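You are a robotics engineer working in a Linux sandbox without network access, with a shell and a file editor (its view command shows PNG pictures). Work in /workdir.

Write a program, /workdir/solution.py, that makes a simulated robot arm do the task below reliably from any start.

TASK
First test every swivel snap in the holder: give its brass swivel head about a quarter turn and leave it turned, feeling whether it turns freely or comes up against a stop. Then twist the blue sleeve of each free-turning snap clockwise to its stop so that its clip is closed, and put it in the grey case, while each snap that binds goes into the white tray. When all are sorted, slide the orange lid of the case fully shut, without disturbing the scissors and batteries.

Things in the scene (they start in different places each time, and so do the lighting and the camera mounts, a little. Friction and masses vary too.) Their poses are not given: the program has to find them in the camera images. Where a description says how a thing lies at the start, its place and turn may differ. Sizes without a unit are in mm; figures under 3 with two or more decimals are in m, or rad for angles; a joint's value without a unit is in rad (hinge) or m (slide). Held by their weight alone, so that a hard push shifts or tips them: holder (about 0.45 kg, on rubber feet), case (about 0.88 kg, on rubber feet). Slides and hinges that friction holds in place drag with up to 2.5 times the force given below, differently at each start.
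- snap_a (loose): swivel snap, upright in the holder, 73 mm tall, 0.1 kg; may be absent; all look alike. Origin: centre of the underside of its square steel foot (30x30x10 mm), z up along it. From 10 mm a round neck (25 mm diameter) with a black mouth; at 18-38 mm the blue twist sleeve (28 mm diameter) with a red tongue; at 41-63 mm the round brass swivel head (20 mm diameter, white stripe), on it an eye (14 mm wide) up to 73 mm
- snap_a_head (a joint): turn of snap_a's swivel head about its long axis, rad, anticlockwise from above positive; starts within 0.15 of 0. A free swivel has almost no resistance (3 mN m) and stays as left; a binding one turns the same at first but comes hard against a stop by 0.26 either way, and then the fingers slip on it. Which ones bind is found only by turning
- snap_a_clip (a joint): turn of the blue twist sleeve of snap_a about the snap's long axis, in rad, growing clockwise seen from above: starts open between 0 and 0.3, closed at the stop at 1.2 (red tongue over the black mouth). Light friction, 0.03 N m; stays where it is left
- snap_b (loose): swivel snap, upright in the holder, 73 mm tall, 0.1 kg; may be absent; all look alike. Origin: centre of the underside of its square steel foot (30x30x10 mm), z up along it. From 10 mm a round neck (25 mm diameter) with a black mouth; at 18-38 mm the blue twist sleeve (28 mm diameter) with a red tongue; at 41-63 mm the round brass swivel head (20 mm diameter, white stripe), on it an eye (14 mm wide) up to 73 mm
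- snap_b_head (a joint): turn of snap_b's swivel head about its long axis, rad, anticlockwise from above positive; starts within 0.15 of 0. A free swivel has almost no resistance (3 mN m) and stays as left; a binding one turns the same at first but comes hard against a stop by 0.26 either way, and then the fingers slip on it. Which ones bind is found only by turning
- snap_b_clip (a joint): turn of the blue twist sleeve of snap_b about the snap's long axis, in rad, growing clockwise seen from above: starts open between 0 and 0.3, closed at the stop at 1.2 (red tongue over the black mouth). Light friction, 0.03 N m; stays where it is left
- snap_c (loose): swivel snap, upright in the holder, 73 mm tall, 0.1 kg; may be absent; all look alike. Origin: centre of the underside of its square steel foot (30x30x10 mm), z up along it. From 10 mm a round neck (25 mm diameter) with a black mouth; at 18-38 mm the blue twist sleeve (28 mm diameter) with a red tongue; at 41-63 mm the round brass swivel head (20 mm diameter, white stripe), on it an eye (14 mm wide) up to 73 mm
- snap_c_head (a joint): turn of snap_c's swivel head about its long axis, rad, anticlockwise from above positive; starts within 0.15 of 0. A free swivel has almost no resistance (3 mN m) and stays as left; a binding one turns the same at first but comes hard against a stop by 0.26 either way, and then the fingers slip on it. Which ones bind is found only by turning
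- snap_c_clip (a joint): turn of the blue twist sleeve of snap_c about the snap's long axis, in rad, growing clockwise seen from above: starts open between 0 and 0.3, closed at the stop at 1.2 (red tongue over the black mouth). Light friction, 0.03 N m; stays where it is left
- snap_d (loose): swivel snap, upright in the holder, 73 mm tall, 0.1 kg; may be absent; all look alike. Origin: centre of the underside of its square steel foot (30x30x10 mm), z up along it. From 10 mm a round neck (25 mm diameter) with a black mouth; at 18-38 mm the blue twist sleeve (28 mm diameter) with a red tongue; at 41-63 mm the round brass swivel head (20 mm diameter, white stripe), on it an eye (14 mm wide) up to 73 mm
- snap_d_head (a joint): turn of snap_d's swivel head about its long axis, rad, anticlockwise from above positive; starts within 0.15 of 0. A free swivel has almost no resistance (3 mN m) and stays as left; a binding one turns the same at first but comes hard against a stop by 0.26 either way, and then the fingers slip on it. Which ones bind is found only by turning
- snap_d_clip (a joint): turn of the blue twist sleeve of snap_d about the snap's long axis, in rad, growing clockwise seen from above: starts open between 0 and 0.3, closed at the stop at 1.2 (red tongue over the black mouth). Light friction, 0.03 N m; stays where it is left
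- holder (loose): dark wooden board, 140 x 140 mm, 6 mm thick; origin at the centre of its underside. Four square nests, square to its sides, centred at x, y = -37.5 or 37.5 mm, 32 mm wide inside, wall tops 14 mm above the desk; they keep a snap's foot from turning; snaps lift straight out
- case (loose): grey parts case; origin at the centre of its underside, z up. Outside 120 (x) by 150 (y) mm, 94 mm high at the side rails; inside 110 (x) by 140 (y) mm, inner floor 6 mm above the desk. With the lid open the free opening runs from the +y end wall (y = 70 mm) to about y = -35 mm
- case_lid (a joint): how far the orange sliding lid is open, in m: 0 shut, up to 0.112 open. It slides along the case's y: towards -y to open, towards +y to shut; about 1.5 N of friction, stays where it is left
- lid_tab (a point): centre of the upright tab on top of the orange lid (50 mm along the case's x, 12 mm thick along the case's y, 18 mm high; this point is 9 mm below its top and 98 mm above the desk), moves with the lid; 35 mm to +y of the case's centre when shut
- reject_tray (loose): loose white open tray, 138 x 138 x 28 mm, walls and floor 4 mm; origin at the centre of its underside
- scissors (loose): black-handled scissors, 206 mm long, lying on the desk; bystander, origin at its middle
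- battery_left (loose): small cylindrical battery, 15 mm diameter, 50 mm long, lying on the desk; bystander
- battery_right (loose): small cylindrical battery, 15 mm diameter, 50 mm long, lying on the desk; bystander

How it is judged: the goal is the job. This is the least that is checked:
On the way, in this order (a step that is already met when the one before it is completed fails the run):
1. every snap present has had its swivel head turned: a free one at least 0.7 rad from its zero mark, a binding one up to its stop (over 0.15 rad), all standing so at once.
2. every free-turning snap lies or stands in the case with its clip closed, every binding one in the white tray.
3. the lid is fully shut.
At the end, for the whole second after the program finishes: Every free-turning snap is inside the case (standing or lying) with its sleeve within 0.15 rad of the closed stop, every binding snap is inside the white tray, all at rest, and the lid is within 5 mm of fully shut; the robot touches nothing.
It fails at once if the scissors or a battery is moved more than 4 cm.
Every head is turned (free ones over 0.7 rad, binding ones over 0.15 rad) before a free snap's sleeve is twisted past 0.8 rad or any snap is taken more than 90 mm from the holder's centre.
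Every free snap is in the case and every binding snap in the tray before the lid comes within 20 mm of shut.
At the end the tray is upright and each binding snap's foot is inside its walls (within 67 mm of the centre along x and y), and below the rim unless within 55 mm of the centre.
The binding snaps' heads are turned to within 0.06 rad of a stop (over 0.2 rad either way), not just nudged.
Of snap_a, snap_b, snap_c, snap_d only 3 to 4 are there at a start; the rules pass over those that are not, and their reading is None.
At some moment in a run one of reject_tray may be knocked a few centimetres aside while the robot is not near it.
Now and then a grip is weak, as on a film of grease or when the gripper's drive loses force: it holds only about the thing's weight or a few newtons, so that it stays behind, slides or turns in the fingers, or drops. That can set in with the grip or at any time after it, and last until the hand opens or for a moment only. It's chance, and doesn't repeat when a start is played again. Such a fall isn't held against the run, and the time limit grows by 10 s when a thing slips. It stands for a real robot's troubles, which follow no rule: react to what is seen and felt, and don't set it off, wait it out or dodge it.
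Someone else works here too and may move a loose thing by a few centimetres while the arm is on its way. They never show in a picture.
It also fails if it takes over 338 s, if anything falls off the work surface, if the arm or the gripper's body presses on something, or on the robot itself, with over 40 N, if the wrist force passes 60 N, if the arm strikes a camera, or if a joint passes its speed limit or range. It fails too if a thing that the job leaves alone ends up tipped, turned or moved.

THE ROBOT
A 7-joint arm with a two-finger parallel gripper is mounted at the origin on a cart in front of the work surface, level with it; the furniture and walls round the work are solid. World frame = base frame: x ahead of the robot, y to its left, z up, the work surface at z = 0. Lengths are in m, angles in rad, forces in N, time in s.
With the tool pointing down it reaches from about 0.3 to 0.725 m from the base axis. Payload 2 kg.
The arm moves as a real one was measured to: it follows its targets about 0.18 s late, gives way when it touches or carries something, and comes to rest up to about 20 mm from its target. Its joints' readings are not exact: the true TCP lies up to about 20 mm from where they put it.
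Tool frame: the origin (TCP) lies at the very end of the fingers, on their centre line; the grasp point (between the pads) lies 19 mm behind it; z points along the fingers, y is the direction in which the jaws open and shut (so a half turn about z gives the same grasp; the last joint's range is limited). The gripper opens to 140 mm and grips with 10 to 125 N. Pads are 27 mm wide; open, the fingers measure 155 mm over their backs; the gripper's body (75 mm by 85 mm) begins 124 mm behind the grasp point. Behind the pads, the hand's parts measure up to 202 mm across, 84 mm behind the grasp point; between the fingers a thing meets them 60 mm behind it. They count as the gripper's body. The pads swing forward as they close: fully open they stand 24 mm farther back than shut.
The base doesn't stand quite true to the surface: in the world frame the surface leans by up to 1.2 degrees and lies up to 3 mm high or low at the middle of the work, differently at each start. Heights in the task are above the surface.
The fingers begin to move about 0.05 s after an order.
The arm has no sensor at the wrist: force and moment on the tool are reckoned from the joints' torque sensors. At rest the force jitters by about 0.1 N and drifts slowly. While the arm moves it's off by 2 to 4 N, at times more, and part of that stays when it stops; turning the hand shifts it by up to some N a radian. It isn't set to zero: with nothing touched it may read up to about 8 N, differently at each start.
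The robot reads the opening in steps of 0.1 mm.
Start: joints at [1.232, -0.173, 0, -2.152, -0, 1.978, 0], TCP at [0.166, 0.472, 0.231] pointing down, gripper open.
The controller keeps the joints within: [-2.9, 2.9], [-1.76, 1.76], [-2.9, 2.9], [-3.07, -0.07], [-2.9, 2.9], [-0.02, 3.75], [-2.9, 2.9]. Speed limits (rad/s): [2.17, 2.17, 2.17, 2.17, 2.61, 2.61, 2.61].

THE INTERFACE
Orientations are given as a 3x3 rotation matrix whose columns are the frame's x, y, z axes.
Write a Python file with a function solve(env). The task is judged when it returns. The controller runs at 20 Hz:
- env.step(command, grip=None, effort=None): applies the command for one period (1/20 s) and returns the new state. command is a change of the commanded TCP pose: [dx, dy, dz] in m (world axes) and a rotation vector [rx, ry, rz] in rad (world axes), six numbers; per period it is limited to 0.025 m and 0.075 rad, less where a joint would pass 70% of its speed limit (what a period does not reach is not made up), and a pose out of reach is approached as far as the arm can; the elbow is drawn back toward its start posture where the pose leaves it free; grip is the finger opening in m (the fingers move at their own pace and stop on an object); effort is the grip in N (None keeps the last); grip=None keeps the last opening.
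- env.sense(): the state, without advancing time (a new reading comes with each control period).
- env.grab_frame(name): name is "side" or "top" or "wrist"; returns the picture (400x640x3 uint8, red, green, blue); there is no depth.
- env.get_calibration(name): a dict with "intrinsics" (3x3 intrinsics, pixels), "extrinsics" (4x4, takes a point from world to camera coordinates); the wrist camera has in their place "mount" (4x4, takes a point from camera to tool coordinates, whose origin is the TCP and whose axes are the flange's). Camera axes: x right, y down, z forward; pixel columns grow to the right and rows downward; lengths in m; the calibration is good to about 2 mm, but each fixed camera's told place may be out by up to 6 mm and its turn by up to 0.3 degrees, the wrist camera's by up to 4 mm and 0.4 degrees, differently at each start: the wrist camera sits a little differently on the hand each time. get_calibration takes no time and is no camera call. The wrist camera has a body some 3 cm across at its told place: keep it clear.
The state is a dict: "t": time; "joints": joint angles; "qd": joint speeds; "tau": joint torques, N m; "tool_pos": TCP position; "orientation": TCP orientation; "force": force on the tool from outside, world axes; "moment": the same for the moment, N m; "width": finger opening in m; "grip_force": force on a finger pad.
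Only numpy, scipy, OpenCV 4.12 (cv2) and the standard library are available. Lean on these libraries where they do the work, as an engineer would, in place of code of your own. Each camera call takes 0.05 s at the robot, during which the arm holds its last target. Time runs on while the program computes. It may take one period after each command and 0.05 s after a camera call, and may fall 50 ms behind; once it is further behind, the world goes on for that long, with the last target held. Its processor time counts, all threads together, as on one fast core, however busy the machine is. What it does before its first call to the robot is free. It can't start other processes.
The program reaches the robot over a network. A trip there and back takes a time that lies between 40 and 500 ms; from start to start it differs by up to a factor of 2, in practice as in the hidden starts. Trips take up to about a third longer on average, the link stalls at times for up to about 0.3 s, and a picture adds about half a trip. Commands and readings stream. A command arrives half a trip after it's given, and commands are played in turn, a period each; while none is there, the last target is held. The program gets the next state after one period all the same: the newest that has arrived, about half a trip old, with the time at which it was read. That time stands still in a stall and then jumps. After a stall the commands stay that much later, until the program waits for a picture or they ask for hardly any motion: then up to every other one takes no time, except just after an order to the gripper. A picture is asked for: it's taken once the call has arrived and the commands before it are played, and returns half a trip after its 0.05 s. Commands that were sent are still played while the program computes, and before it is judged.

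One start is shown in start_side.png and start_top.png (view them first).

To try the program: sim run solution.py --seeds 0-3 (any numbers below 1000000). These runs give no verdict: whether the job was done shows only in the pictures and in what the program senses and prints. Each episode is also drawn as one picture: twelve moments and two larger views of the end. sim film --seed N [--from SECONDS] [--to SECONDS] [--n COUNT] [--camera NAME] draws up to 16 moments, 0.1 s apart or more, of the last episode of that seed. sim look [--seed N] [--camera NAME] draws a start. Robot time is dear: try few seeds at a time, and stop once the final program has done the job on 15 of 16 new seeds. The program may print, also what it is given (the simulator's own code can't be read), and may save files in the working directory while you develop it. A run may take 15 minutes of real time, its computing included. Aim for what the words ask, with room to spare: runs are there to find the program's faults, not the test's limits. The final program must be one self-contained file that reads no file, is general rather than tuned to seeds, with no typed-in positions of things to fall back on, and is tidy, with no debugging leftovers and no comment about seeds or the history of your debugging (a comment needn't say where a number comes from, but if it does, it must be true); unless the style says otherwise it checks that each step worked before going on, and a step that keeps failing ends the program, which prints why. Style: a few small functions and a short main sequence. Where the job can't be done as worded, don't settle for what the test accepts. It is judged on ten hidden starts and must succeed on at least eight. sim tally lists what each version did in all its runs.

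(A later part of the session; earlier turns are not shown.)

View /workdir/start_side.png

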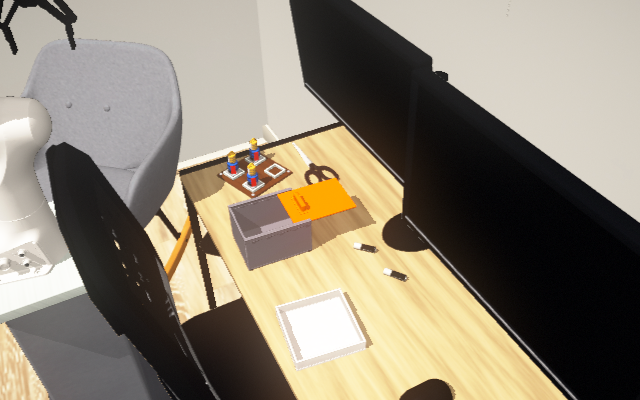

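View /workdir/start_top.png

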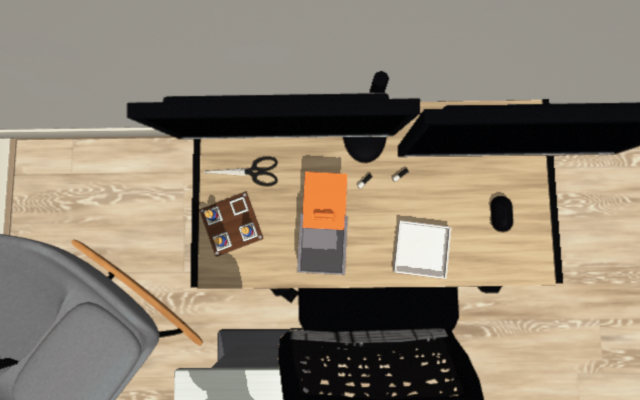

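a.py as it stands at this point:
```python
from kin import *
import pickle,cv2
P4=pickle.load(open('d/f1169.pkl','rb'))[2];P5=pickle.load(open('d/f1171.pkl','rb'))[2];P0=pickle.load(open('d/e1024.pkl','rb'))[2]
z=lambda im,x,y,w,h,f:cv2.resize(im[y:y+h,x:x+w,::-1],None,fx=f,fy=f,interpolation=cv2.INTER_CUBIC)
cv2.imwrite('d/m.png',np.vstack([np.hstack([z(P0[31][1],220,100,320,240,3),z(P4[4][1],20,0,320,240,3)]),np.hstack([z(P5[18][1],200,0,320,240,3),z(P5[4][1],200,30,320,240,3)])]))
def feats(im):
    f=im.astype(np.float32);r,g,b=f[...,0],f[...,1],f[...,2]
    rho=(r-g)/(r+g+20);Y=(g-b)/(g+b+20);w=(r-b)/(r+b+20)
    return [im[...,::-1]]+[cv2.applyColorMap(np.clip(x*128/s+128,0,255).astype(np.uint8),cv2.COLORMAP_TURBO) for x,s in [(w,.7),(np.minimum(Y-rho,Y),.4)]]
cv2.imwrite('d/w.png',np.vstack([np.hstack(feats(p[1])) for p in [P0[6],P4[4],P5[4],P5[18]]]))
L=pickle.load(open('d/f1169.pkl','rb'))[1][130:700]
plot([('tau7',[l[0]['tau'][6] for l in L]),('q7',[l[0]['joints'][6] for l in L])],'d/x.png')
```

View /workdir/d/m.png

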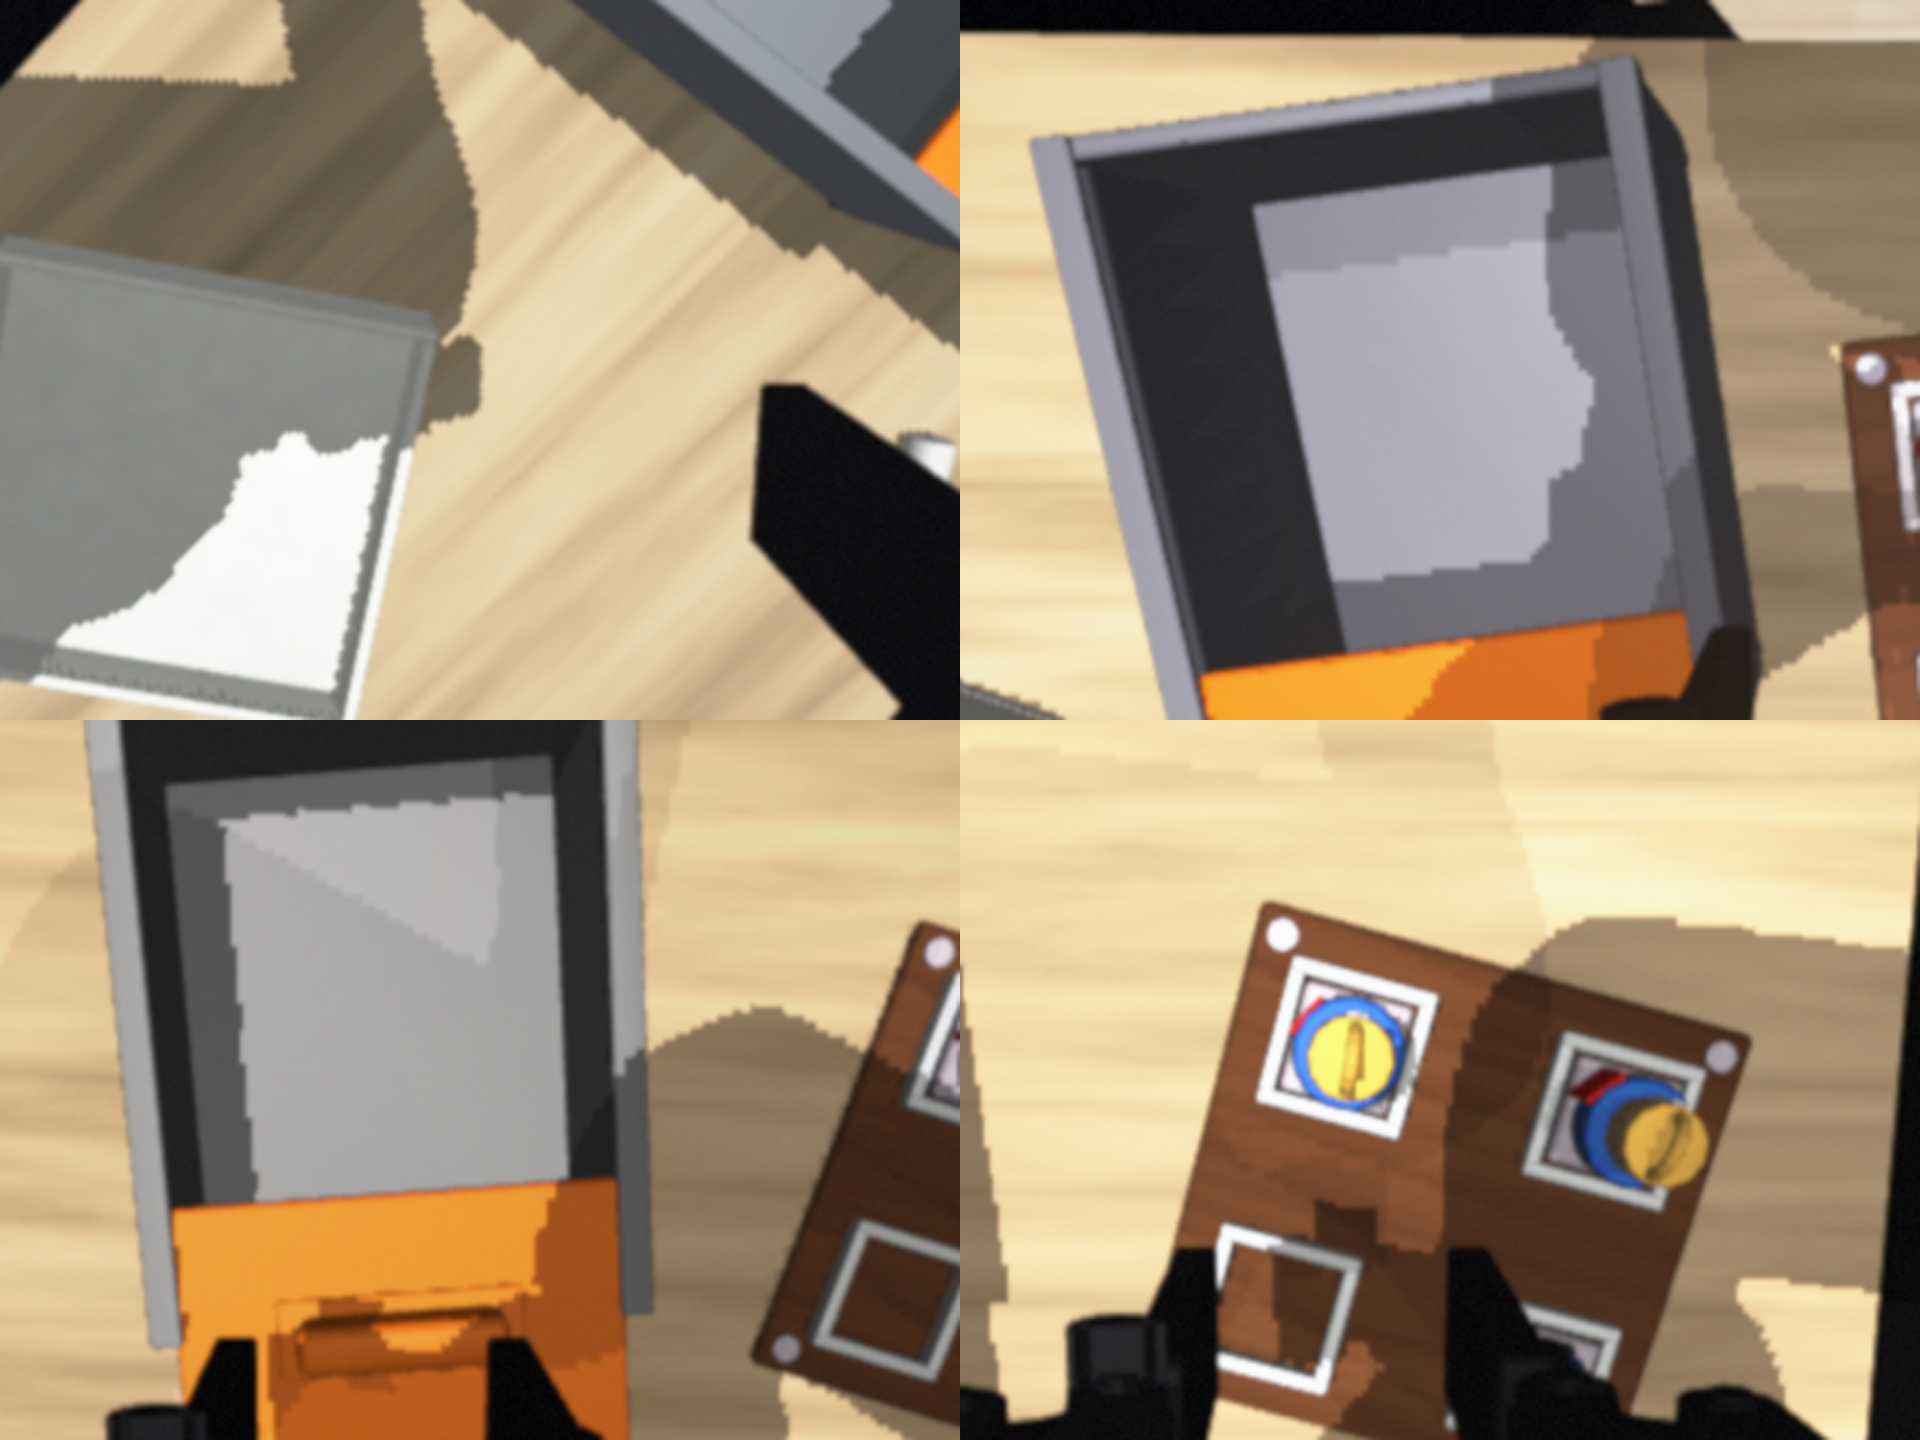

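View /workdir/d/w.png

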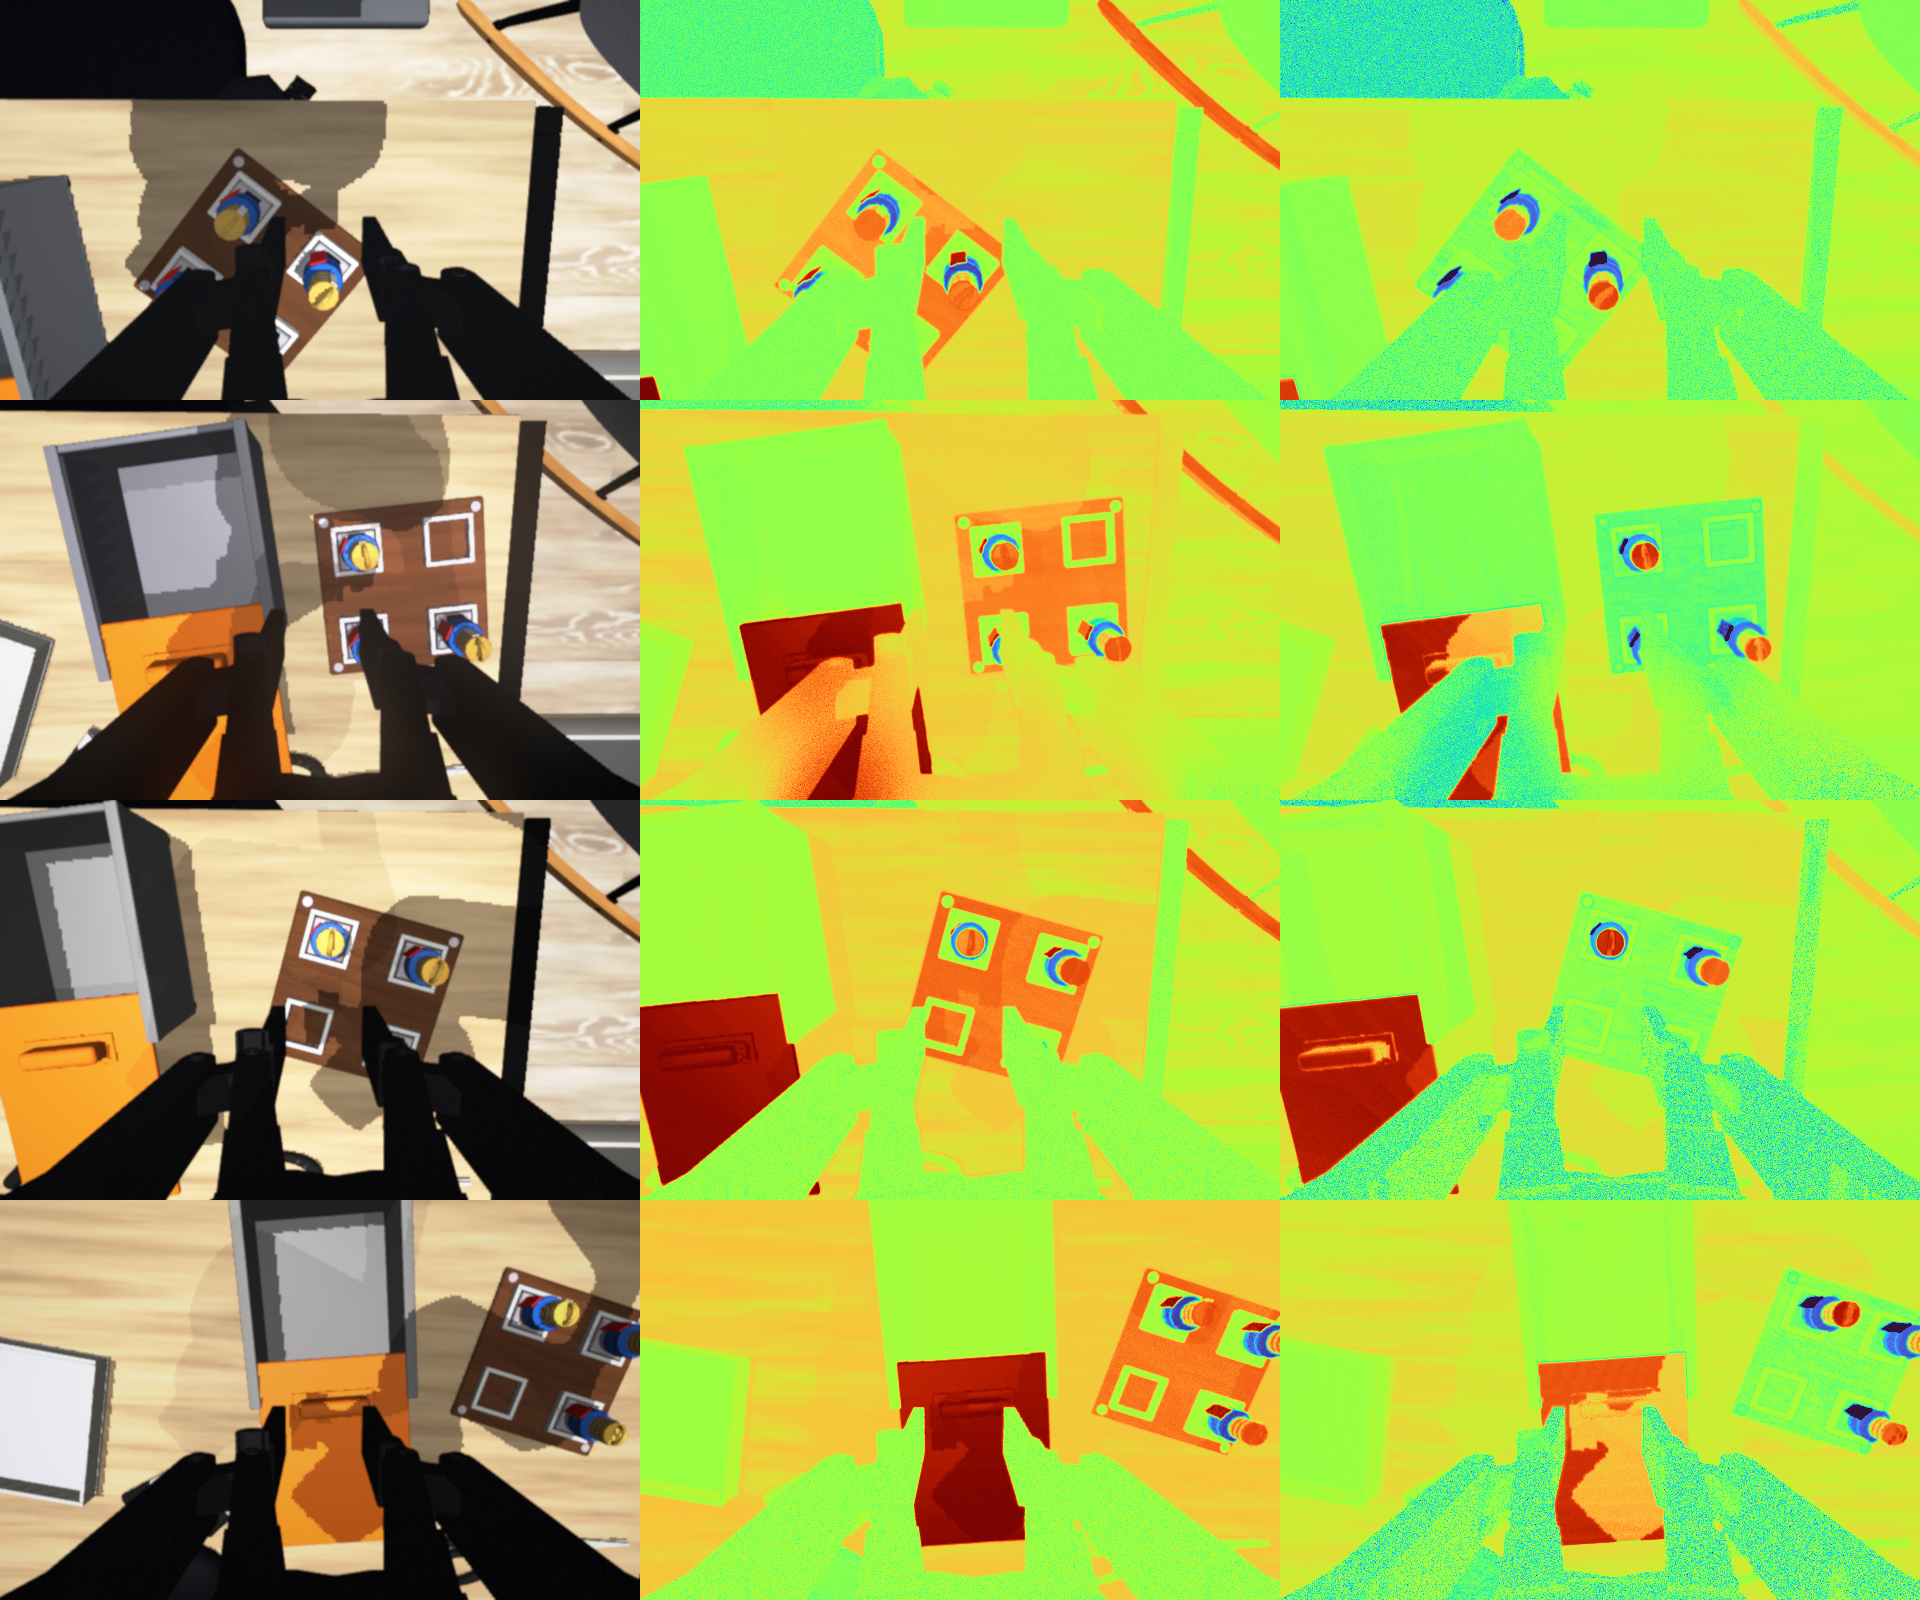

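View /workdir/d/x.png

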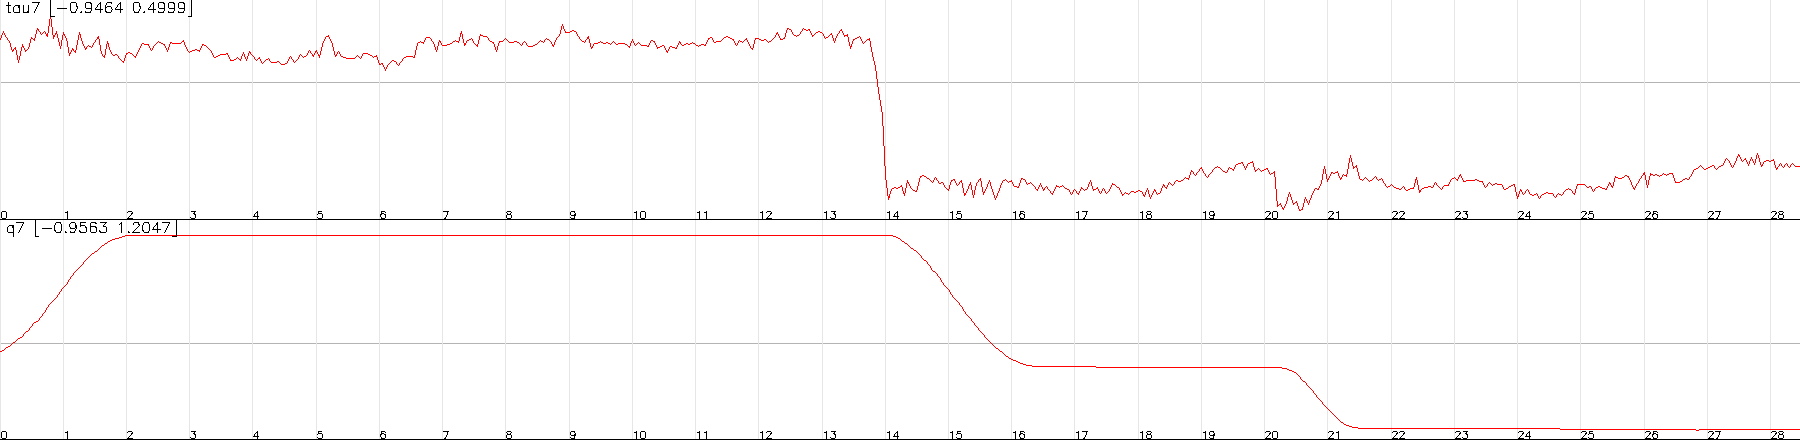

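```bash
cd /workdir; cat > v.py <<'E'
"""Test the swivel snaps, sort them into the case and the tray, and shut the case.

The top camera finds the things roughly.  Everything the hand touches is then measured with
the wrist camera just beforehand, so that the errors of the joint readings cancel.
A pose is (x, y, z, yaw) of a thing's origin; lengths are in m and angles in rad.
"""
import itertools
from collections import deque

import cv2
import numpy as np
from scipy import ndimage, optimize
from scipy.spatial.transform import Rotation

MM = 1e-3
NESTS = np.array([[x, y, 6] for x in (-37.5, 37.5) for y in (-37.5, 37.5)]) * MM
WARM, BRASS, LIGHT, BLUE, RED = range(5)      # channels of View.features


class Failure(Exception):
    """A step of the job keeps failing."""


def wrap(angle):
    return (angle + np.pi) % (2 * np.pi) - np.pi


def heading(angle):
    return np.stack([np.cos(angle), np.sin(angle), np.zeros_like(angle)], -1)


def up(height):
    return np.array([0.0, 0.0, height])


def to_world(pose, points):
    return Rotation.from_euler("z", pose[3]).apply(points) + pose[:3]


def to_local(pose, points):
    return Rotation.from_euler("z", -pose[3]).apply(points - pose[:3])


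# ---------------------------------------------------------------- pictures

class View:
    """A picture, as colour ratios that shadows hardly change, and where it was taken from."""

    def __init__(self, image, intrinsics, camera_pose, hidden=None):
        self.image, self.eye = image, camera_pose[:3, 3]
        self.matrix = intrinsics @ camera_pose[:3, :3].T
        self.hidden = np.zeros(image.shape[:2], bool) if hidden is None else hidden
        r, g, b = cv2.split(cv2.GaussianBlur(image.astype(np.float32), (0, 0), 0.6))
        warm, redness, yellow = ((p - q) / (p + q + 20) for p, q in ((r, b), (r, g), (g, b)))
        self.features = np.stack([
            warm / 0.2,
            np.minimum(yellow - redness, yellow).clip(0) / 0.25,
            np.log(r + g + b + 30) / 0.6,
            ((-warm - 0.1) / 0.3).clip(0, 1),
            ((redness - 0.3) / 0.25).clip(0, 1) * (yellow < 0.25)])
        self.features[:, self.hidden] = np.nan

    def project(self, points):
        pixels = (points - self.eye) @ self.matrix.T
        return pixels[..., :2] / pixels[..., 2:]

    def on_level(self, pixels, height):
        """The points at this height that the pixels show."""
        rays = np.insert(np.asarray(pixels, float), 2, 1, axis=-1) @ np.linalg.inv(self.matrix).T
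        return self.eye + rays * (height - self.eye[2]) / rays[..., 2:]

    def sample(self, channel, points):
        """A feature at world points; NaN outside the picture and behind the fingers."""
        pixels = self.project(points).astype(np.float32)
        values = cv2.remap(self.features[channel], pixels.reshape(-1, pixels.shape[-2], 2), None,
                           cv2.INTER_LINEAR, borderValue=np.nan)
        return values.reshape(pixels.shape[:-1])


def blobs(mask, least):
    """Pixel lists of the mask's connected parts, largest first."""
    count, labels, stats, _ = cv2.connectedComponentsWithStats(mask.astype(np.uint8))
    areas = stats[:, cv2.CC_STAT_AREA]
    return [np.argwhere(labels == i)[:, ::-1]
            for i in np.argsort(-areas) if i > 0 and areas[i] >= least]


# An edge model is a list of (channel, sign, points, normals): the sign says whether the feature
# is higher (+1) or lower (-1) on the side that the normals point away from.

def rectangle(half_x, half_y, heights, centre=(0, 0), count=14):
    """Points and outward normals on the +x, +y, -x and -y sides, each side at its own height."""
    normals = np.repeat(heading(np.arange(4) * np.pi / 2), count, axis=0)
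    along = np.cross(up(1), normals) * np.tile(np.linspace(-0.88, 0.88, count), 4)[:, None]
    points = (normals + along) * [half_x, half_y, 0] + [*centre, 0]
    points[:, 2] = np.repeat(np.broadcast_to(heights, 4), count)
    return points * MM, normals


def arc(radius, height, middle, half_angle, count=14):
    normals = heading(middle + np.linspace(-half_angle, half_angle, count))
    return (radius * normals + up(height)) * MM, normals


def outline(half_x, half_y, top, eye):
    """The silhouette of a box: the foot of the walls that face the eye, the top of the others."""
    facing = np.r_[eye[:2], -eye[:2]] > np.array([half_x, half_y] * 2) * MM
    return rectangle(half_x, half_y, np.where(facing, 0, top), count=24)


def holder_edges(eye):
    board = outline(70, 70, 6, eye)
    nests = [rectangle(20, 20, 14, nest[:2] / MM, 4) for nest in NESTS]
    nests = [np.vstack(part) for part in zip(*nests)]
    return [(WARM, 1, *board), (LIGHT, -1, *board), (WARM, -1, *nests), (LIGHT, 1, *nests)]


def tray_edges(eye):
    return [(WARM, -1, *outline(69, 69, 28, eye))]


def case_edges(eye):
    """All but the -y end, which the lid hides."""
    silhouette = [part[:72] for part in outline(60, 75, (94, 86, 94, 86), eye)]
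    points, normals = rectangle(52, 70, (94, 86, 94, 86), count=16)
    opening = points[:, 1] > -30 * MM
    return [(WARM, -1, *silhouette), (LIGHT, -1, points[opening], normals[opening])]


def snap_edges(eye):
    near = np.arctan2(eye[1], eye[0])
    return [(BRASS, 1, *arc(10, 63, near + np.pi, 1.7, 20)),
            (LIGHT, 1, *arc(10, 63, near, 1.3)),
            (BLUE, 1, *arc(14, 38, near + np.pi / 2, 0.6, 8)),
            (BLUE, 1, *arc(14, 38, near - np.pi / 2, 0.6, 8))]


def edge_score(view, edges, poses, gap):
    """For each pose, the mean contrast (at most 1) across the model's edges."""
    cos, sin = np.cos(poses[:, 3:]), np.sin(poses[:, 3:])

    def placed(points):
        x, y, z = points.T
        return np.stack([cos * x - sin * y, sin * x + cos * y, 0 * cos + z], -1) + poses[:, None, :3]

    contrast = np.hstack([sign * (view.sample(channel, placed(points - gap * normals))
                                  - view.sample(channel, placed(points + gap * normals)))
                          for channel, sign, points, normals in edges])
    seen = np.isfinite(contrast).sum(1)
    return np.nansum(np.tanh(contrast), 1) / np.maximum(seen, 0.4 * contrast.shape[1])


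def fit(view, model, guess, shift, turn=0.0, rise=False):
    """The pose near the guess at which the model's edges match best, and its score.

    shift and turn bound the search; rise also fits the height, from the apparent size.
    """
    pose = np.array(guess, float)
    pixel = np.linalg.norm(view.eye - pose[:3]) / np.linalg.norm(view.matrix[0])
    step = max(shift / 10, pixel)
    while True:
        edges = model(to_local(pose, view.eye))
        shifts = step * np.arange(-np.ceil(shift / step), np.ceil(shift / step) + 1)
        turn_step = step / 0.06
        turns = turn_step * np.arange(-np.ceil(turn / turn_step), np.ceil(turn / turn_step) + 1)
        poses = pose + np.array(list(itertools.product(shifts, shifts, [0], turns)))
        pose = poses[np.argmax(edge_score(view, edges, poses, max(0.8 * step, 1.5 * pixel)))]
        if step <= 2 * pixel:
            break
        shift, turn, step = 1.5 * step, min(turn, 1.5 * turn_step), step / 2
    ray = (view.eye - pose[:3]) / (view.eye[2] - pose[2])
    axes = np.array([[1, 0, 0, 0], [0, 1, 0, 0], [*(4 * ray), 0], [0, 0, 0, 15]]) * pixel
    axes = axes[[True, True, rise, turn > 0]]
    for gap in (2.5 * pixel, 1.3 * pixel)[not rise:]:
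        best = optimize.minimize(
            lambda x: -edge_score(view, edges, (pose + x @ axes)[None], gap)[0],
            np.zeros(len(axes)), method="Nelder-Mead",
            options={"initial_simplex": np.eye(len(axes) + 1, len(axes)), "xatol": 0.05, "fatol": 1})
        pose = pose + best.x @ axes
    return pose, -best.fun


def finger_mask(intrinsics, mount, width, shape):
    """The pixels that the fingers cover at this opening."""
    parts = np.array([[(-13.5, 0, 0), (-13.5, 8, 0), (13.5, 0, 0), (-19, 12, -70), (19, 0, -130)],
                      [(-16, 6, -72), (-15, 27, -78), (-15, 60, -140), (19, 60, -130), (19, 0, -130)]])
    mask = np.zeros(shape, np.uint8)
    for side, part in itertools.product((-1, 1), parts * MM):
        corners = ((part + [0, width / 2, 0]) * [1, side, 1] - mount[:3, 3]) @ mount[:3, :3] @ intrinsics.T
        cv2.fillConvexPoly(mask, cv2.convexHull((corners[:, :2] / corners[:, 2:]).astype(np.int32)), 1)
    return cv2.dilate(mask, np.ones((7, 7), np.uint8)) > 0


def survey(view):
    """Rough poses of the holder, the case and the tray in the top camera's picture."""
    rows, columns = np.indices(view.hidden.shape)
    ground = view.on_level(np.dstack([columns, rows]), 0.0)
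    radius = np.hypot(ground[..., 0], ground[..., 1])
    near = (ground[..., 0] > 0.3) & (radius < 0.85)
    warm, light = view.features[WARM], view.features[LIGHT]

    def rectangles(mask, height, size):
        mask = ndimage.binary_opening(mask & near, iterations=size)
        for blob in blobs(mask, 300)[:4]:
            centre, sides, angle = cv2.minAreaRect(view.on_level(blob, height)[:, :2].astype(np.float32))
            yield np.array([*centre, 0, np.radians(angle) + (sides[0] > sides[1]) * np.pi / 2])

    def best_of(name, model, guesses, shift):
        fits = [fit(view, model, guess, shift, 0.1) for guess in guesses]
        if not fits:
            raise Failure(f"the top camera does not show the {name}")
        return max(fits, key=lambda found: found[1])[0]

    desk = np.median(warm[near & (light > np.median(light[near]))])
    board = ndimage.binary_closing((warm > desk + 0.5) & (view.features[BRASS] < 0.15), iterations=6)
    holder = best_of("holder", holder_edges, rectangles(board, 6 * MM, 5), 0.012)
    lids = rectangles((warm > desk + 0.5) & (view.features[BRASS] > 0.3), 89 * MM, 5)
    case = best_of("case", case_edges, [np.r_[to_world(lid + [0, 0, 0, flip], [0, 0.11, 0]), lid[3] + flip]
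                                        for lid in lids for flip in (0, np.pi)], 0.02)
    white = (warm < desk - 0.4) & (light > np.median(light[near]) - 0.3)
    trays = [tray for tray in rectangles(white, 14 * MM, 5) if np.linalg.norm(tray[:2] - case[:2]) > 0.1]
    return holder, case, best_of("tray", tray_edges, trays, 0.012)
E
cat > t1.py <<'E'
from v import *
import pickle,time,glob
np.set_printoptions(precision=4,suppress=True,linewidth=150)
def draw(view,model,pose,im,f=1):
    for ch,sg,p,n in model(to_local(pose,view.eye)):
        for u in view.project(to_world(pose,p)): cv2.circle(im,tuple(((u+.5)*f).astype(int)),1,[(0,0,255),(255,0,255),(0,255,0),(0,255,255),(0,0,0)][ch],-1)
def wv(cal,p):
    s=p[2];T=np.eye(4);T[:3,:3]=s['orientation'];T[:3,3]=s['tool_pos'];c=cal['wrist']
    return View(p[1],c['intrinsics'],T@c['mount'],finger_mask(c['intrinsics'],c['mount'],s['width'],(400,640)))
if __name__=='__main__':
  out=[]
  for f in ['d/e1024.pkl','d/f1169.pkl','d/f1171.pkl']:
    cal,L,P=pickle.load(open(f,'rb'))
    t=time.time();v=View(P[0][1],cal['top']['intrinsics'],np.linalg.inv(cal['top']['extrinsics']))
    H,C,T=survey(v);print(H,C,T,time.time()-t)
    for k,p in enumerate(P[2:]):
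        if p[0]!='wrist' or p[2]['tool_pos'][0]<.3: continue
        v=wv(cal,p);im=cv2.resize(p[1][...,::-1],None,fx=1.5,fy=1.5);im[cv2.resize(v.hidden.astype(np.uint8),None,fx=1.5,fy=1.5)>0]//=2
        for nm,m,g in [('H',holder_edges,H),('C',case_edges,C),('T',tray_edges,T)]:
            u=v.project(g[:3])
            if not(60<u[0]<580 and 20<u[1]<330): continue
            t=time.time();po,sc=fit(v,m,g,.05,.15,True);print(k+2,nm,po,'%.2f %.2fs'%(sc,time.time()-t),p[2]['tool_pos']);draw(v,m,po,im,1.5)
        cv2.imwrite('d/o_%s_%d.png'%(f[2:7],k+2),im)
E
python3 t1.py
```

```text
[ 0.5136 -0.0869  0.      0.0102] [ 0.5025 -0.3041  0.      1.7079] [ 0.4758 -0.5135  0.      0.5833] 0.17414116859436035
2 H [ 0.4847 -0.0958 -0.0031  0.1975] 0.09 0.10s [ 0.4452 -0.0698  0.2022]
2 C [ 0.5077 -0.3217  0.0108  1.6949] 0.47 0.06s [ 0.4452 -0.0698  0.2022]
3 H [ 0.5345 -0.1046  0.0008  0.1433] 0.06 0.12s [ 0.4454 -0.07    0.1172]
4 H [ 0.4954 -0.1388 -0.0017  0.2072] 0.08 0.11s [ 0.4455 -0.0699  0.1175]
5 H [ 0.5346 -0.1057 -0.0022  0.0543] 0.08 0.10s [ 0.4456 -0.0699  0.1177]
6 H [ 0.5498 -0.1373  0.0036 -0.1782] 0.09 0.12s [ 0.4456 -0.0698  0.1177]
7 H [ 0.5513 -0.1452  0.0024 -0.1573] 0.11 0.12s [ 0.4456 -0.0698  0.1178]
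8 H [ 0.4928 -0.0997 -0.014   0.0088] 0.11 0.12s [ 0.4456 -0.0698  0.1178]
9 H [ 0.4828 -0.0895  0.0001  0.1927] 0.08 0.12s [ 0.4454 -0.0706  0.1177]
10 H [ 0.4816 -0.0902  0.0002  0.1207] 0.10 0.11s [ 0.4455 -0.0698  0.1176]
11 H [ 0.4823 -0.0899  0.0054  0.1903] 0.08 0.11s [ 0.4455 -0.07    0.1178]
12 H [ 0.5516 -0.1389 -0.0016 -0.1642] 0.10 0.14s [ 0.4455 -0.0701  0.1177]
13 H [ 0.5437 -0.1118 -0.0064  0.1143] 0.12 0.12s [ 0.4454 -0.0702  0.1177]
14 H [ 0.5312 -0.1121 -0.0025  0.0523] 0.08 0.11s [ 0.4454 -0.0702  0.1176]
15 H [ 0.5394 -0.1037 -0.01    0.1131] 0.10 0.12s [ 0.4463 -0.0646  0.1177]
16 H [ 0.54   -0.1038 -0.0106  0.1139] 0.10 0.14s [ 0.4467 -0.064   0.1178]
17 H [ 0.5384 -0.104  -0.0077  0.1036] 0.10 0.10s [ 0.4472 -0.0643  0.118 ]
18 H [ 0.5388 -0.1039 -0.0086  0.1061] 0.10 0.10s [ 0.4478 -0.0644  0.1181]
19 H [ 0.5371 -0.1044 -0.0048  0.0956] 0.10 0.10s [ 0.4488 -0.0645  0.1189]
20 H [ 0.5386 -0.1039 -0.0086  0.1056] 0.10 0.12s [ 0.4506 -0.0646  0.1194]
21 H [ 0.5383 -0.104  -0.0078  0.1036] 0.10 0.10s [ 0.4527 -0.0648  0.1193]
22 H [ 0.5389 -0.1037 -0.009   0.1104] 0.10 0.11s [ 0.4526 -0.065   0.1193]
23 H [ 0.5219 -0.0847  0.0044 -0.035 ] 0.09 0.09s [ 0.4526 -0.0653  0.1193]
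24 H [ 0.5273 -0.1332  0.0012  0.1218] 0.09 0.11s [ 0.4526 -0.0656  0.1193]
25 H [ 0.5277 -0.1325  0.0006  0.0856] 0.10 0.10s [ 0.4525 -0.0659  0.1193]
26 H [ 0.5271 -0.1324  0.0049  0.0943] 0.10 0.10s [ 0.4525 -0.0662  0.1193]
27 H [ 0.5274 -0.1332  0.0018  0.124 ] 0.09 0.11s [ 0.451  -0.0663  0.1182]
28 H [ 0.5331 -0.0343 -0.0152  0.0894] 0.11 0.11s [ 0.4768 -0.2979  0.1965]
28 C [ 0.5027 -0.3194  0.0114  1.6965] 0.45 0.05s [ 0.4768 -0.2979  0.1965]
28 T [ 0.5139 -0.5709  0.0015  0.574 ] 0.27 0.03s [ 0.4768 -0.2979  0.1965]
30 C [ 0.4994 -0.3254  0.0028  1.6948] 0.40 0.05s [ 0.4768 -0.2975  0.1967]
31 C [ 0.4993 -0.3247  0.0032  1.6926] 0.49 0.04s [ 0.4573 -0.4972  0.1967]
31 T [ 0.4834 -0.5839  0.0076  0.5705] 0.45 0.04s [ 0.4573 -0.4972  0.1967]
[0.4755 0.0338 0.     0.9261] [ 0.4622 -0.1532  0.      1.7031] [ 0.5814 -0.3741  0.      2.7664] 0.1517345905303955
4 H [0.5285 0.022  0.0001 1.1199] 0.08 0.10s [ 0.5114 -0.0693  0.1477]
4 C [ 0.4724 -0.1689  0.0026  1.693 ] 0.60 0.05s [ 0.5114 -0.0693  0.1477]
5 H [0.5223 0.0737 0.0007 1.131 ] 0.12 0.11s [ 0.4616 -0.0927  0.1496]
5 C [ 0.5121 -0.1307  0.0035  1.6674] 0.19 0.04s [ 0.4616 -0.0927  0.1496]
6 H [0.4835 0.0722 0.002  0.6386] 0.10 0.11s [ 0.4599 -0.0908  0.1083]
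6 C [ 0.5035 -0.1273  0.0178  1.6751] 0.33 0.05s [ 0.4599 -0.0908  0.1083]
7 H [0.5298 0.0252 0.0012 0.89  ] 0.09 0.10s [ 0.4601 -0.0898  0.1086]
7 C [ 0.472  -0.1684  0.0027  1.6975] 0.58 0.04s [ 0.4601 -0.0898  0.1086]
8 H [ 0.5021  0.0833 -0.0031  0.9382] 0.10 0.11s [ 0.4731 -0.0667  0.1501]
8 C [ 0.4727 -0.166   0.0101  1.6902] 0.60 0.05s [ 0.4731 -0.0667  0.1501]
9 H [ 0.4868  0.0019 -0.0051  1.2532] 0.07 0.10s [ 0.4756 -0.0688  0.1088]
9 C [ 0.4722 -0.1649  0.0099  1.6945] 0.58 0.06s [ 0.4756 -0.0688  0.1088]
10 H [ 0.463   0.0093 -0.0001  1.1421] 0.08 0.11s [ 0.4764 -0.0727  0.1115]
10 C [ 0.4729 -0.1658  0.0097  1.6891] 0.55 0.07s [ 0.4764 -0.0727  0.1115]
11 H [0.5232 0.0224 0.0015 0.9109] 0.09 0.11s [ 0.4738 -0.1032  0.1495]
11 C [ 0.4721 -0.1674  0.0089  1.6926] 0.69 0.05s [ 0.4738 -0.1032  0.1495]
12 H [ 0.5212  0.028  -0.0065  0.9779] 0.10 0.11s [ 0.4732 -0.1032  0.1112]
12 C [ 0.4709 -0.1695 -0.0009  1.6965] 0.50 0.05s [ 0.4732 -0.1032  0.1112]
13 H [ 0.4861  0.0068 -0.0016  0.7261] 0.12 0.09s [ 0.4723 -0.1053  0.1093]
13 C [ 0.4715 -0.1674  0.0078  1.6921] 0.54 0.06s [ 0.4723 -0.1053  0.1093]
14 H [ 0.5225  0.0376 -0.0031  0.8719] 0.12 0.11s [ 0.4109 -0.0529  0.1513]
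14 C [ 0.474  -0.1688  0.0043  1.6996] 0.50 0.04s [ 0.4109 -0.0529  0.1513]
15 H [0.5268 0.0227 0.0002 0.8509] 0.09 0.12s [ 0.4125 -0.0546  0.1096]
15 C [ 0.4735 -0.1672  0.0049  1.7016] 0.51 0.06s [ 0.4125 -0.0546  0.1096]
16 H [0.522  0.0234 0.0009 0.9783] 0.11 0.11s [ 0.4155 -0.0523  0.1095]
16 C [ 0.4722 -0.1648  0.0022  1.6943] 0.67 0.05s [ 0.4155 -0.0523  0.1095]
17 C [ 0.4706 -0.1722  0.0076  1.6903] 0.50 0.05s [ 0.4734 -0.2485  0.1828]
17 T [ 0.5893 -0.3995 -0.0002  2.7633] 0.43 0.03s [ 0.4734 -0.2485  0.1828]
18 C [ 0.4711 -0.1723  0.007   1.6908] 0.51 0.04s [ 0.5336 -0.2509  0.1809]
18 T [ 0.5875 -0.3948  0.0106  2.7598] 0.48 0.04s [ 0.5336 -0.2509  0.1809]
19 T [ 0.5845 -0.3955  0.0044  2.7588] 0.36 0.03s [ 0.4731 -0.4478  0.1627]
20 T [ 0.5866 -0.3959 -0.0016  2.761 ] 0.48 0.04s [ 0.4695 -0.4951  0.1228]
23 T [ 0.5846 -0.3938 -0.0041  2.7603] 0.48 0.03s [ 0.4727 -0.4925  0.1225]
[ 0.5229 -0.0503  0.      0.5054] [ 0.4587 -0.234   0.      1.6863] [ 0.5135 -0.4896  0.      1.4228] 0.15226387977600098
4 H [ 0.5481 -0.0274  0.0001  0.5168] 0.09 0.12s [ 0.5114 -0.0693  0.1477]
4 C [ 0.459  -0.2474 -0.0014  1.6626] 0.46 0.05s [ 0.5114 -0.0693  0.1477]
5 H [ 0.4769 -0.0053 -0.0034  0.5064] 0.08 0.11s [ 0.4616 -0.0927  0.1496]
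6 H [ 0.4854 -0.0158  0.0012  0.5976] 0.08 0.10s [ 0.4598 -0.0906  0.1082]
7 H [ 0.5174 -0.0908  0.0077  0.2783] 0.08 0.11s [ 0.4605 -0.0899  0.1086]
7 C [ 0.4595 -0.2455  0.005   1.6658] 0.54 0.05s [ 0.4605 -0.0899  0.1086]
8 H [ 0.5447 -0.0294 -0.0003  0.7715] 0.08 0.10s [ 0.4743 -0.0641  0.1504]
8 C [ 0.4672 -0.2473  0.0077  1.6668] 0.34 0.05s [ 0.4743 -0.0641  0.1504]
9 H [ 0.4844 -0.0178  0.0015  0.5354] 0.11 0.11s [ 0.4748 -0.0706  0.1096]
10 H [ 0.4861 -0.028  -0.0031  0.5282] 0.08 0.11s [ 0.4768 -0.0721  0.1112]
10 C [ 0.4579 -0.2514 -0.0027  1.6553] 0.43 0.05s [ 0.4768 -0.0721  0.1112]
11 H [ 0.4761 -0.0155  0.004   0.7155] 0.12 0.11s [ 0.4738 -0.1031  0.1494]
11 C [ 0.4597 -0.2496  0.0021  1.6663] 0.48 0.05s [ 0.4738 -0.1031  0.1494]
12 H [ 0.4739 -0.0149  0.0028  0.7539] 0.09 0.10s [ 0.4733 -0.1042  0.1112]
12 C [ 0.4594 -0.2481  0.0027  1.6656] 0.39 0.05s [ 0.4733 -0.1042  0.1112]
13 H [ 0.4869 -0.02   -0.0052  0.5186] 0.11 0.11s [ 0.4721 -0.1066  0.109 ]
13 C [ 0.43   -0.2528  0.0008  1.6399] 0.35 0.04s [ 0.4721 -0.1066  0.109 ]
14 H [ 0.5174 -0.076  -0.0016  0.5004] 0.11 0.10s [ 0.4114 -0.0527  0.1514]
14 C [ 0.4626 -0.2502 -0.0047  1.6741] 0.38 0.05s [ 0.4114 -0.0527  0.1514]
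15 H [ 0.5243 -0.0761  0.0005  0.5214] 0.11 0.11s [ 0.4124 -0.0544  0.1094]
15 C [ 0.4644 -0.2563 -0.0242  1.6721] 0.43 0.07s [ 0.4124 -0.0544  0.1094]
16 H [ 0.4961 -0.0227  0.0066  0.3521] 0.09 0.11s [ 0.4151 -0.0515  0.1106]
17 H [ 0.5209 -0.0644  0.0001  0.7817] 0.12 0.10s [ 0.472  -0.2474  0.1831]
17 C [ 0.4586 -0.2488  0.0045  1.6663] 0.75 0.05s [ 0.472  -0.2474  0.1831]
17 T [ 0.573  -0.5275 -0.0003  1.4114] 0.47 0.04s [ 0.472  -0.2474  0.1831]
18 H [ 0.4947 -0.0281  0.0011  0.3364] 0.10 0.10s [ 0.5322 -0.2499  0.1812]
18 C [ 0.4546 -0.2489  0.0048  1.6655] 0.75 0.05s [ 0.5322 -0.2499  0.1812]
18 T [ 0.5729 -0.5262  0.0032  1.4055] 0.55 0.03s [ 0.5322 -0.2499  0.1812]
19 C [ 0.4583 -0.2525  0.0073  1.6668] 0.50 0.05s [ 0.4715 -0.447   0.163 ]
19 T [ 0.5655 -0.5248  0.0009  1.4059] 0.33 0.03s [ 0.4715 -0.447   0.163 ]
20 T [ 0.5183 -0.5409  0.      1.5291] 0.04 0.03s [ 0.4682 -0.4942  0.1232]
23 T [ 0.5658 -0.5369  0.0075  1.4242] 0.09 0.03s [ 0.4711 -0.4917  0.1228]
```

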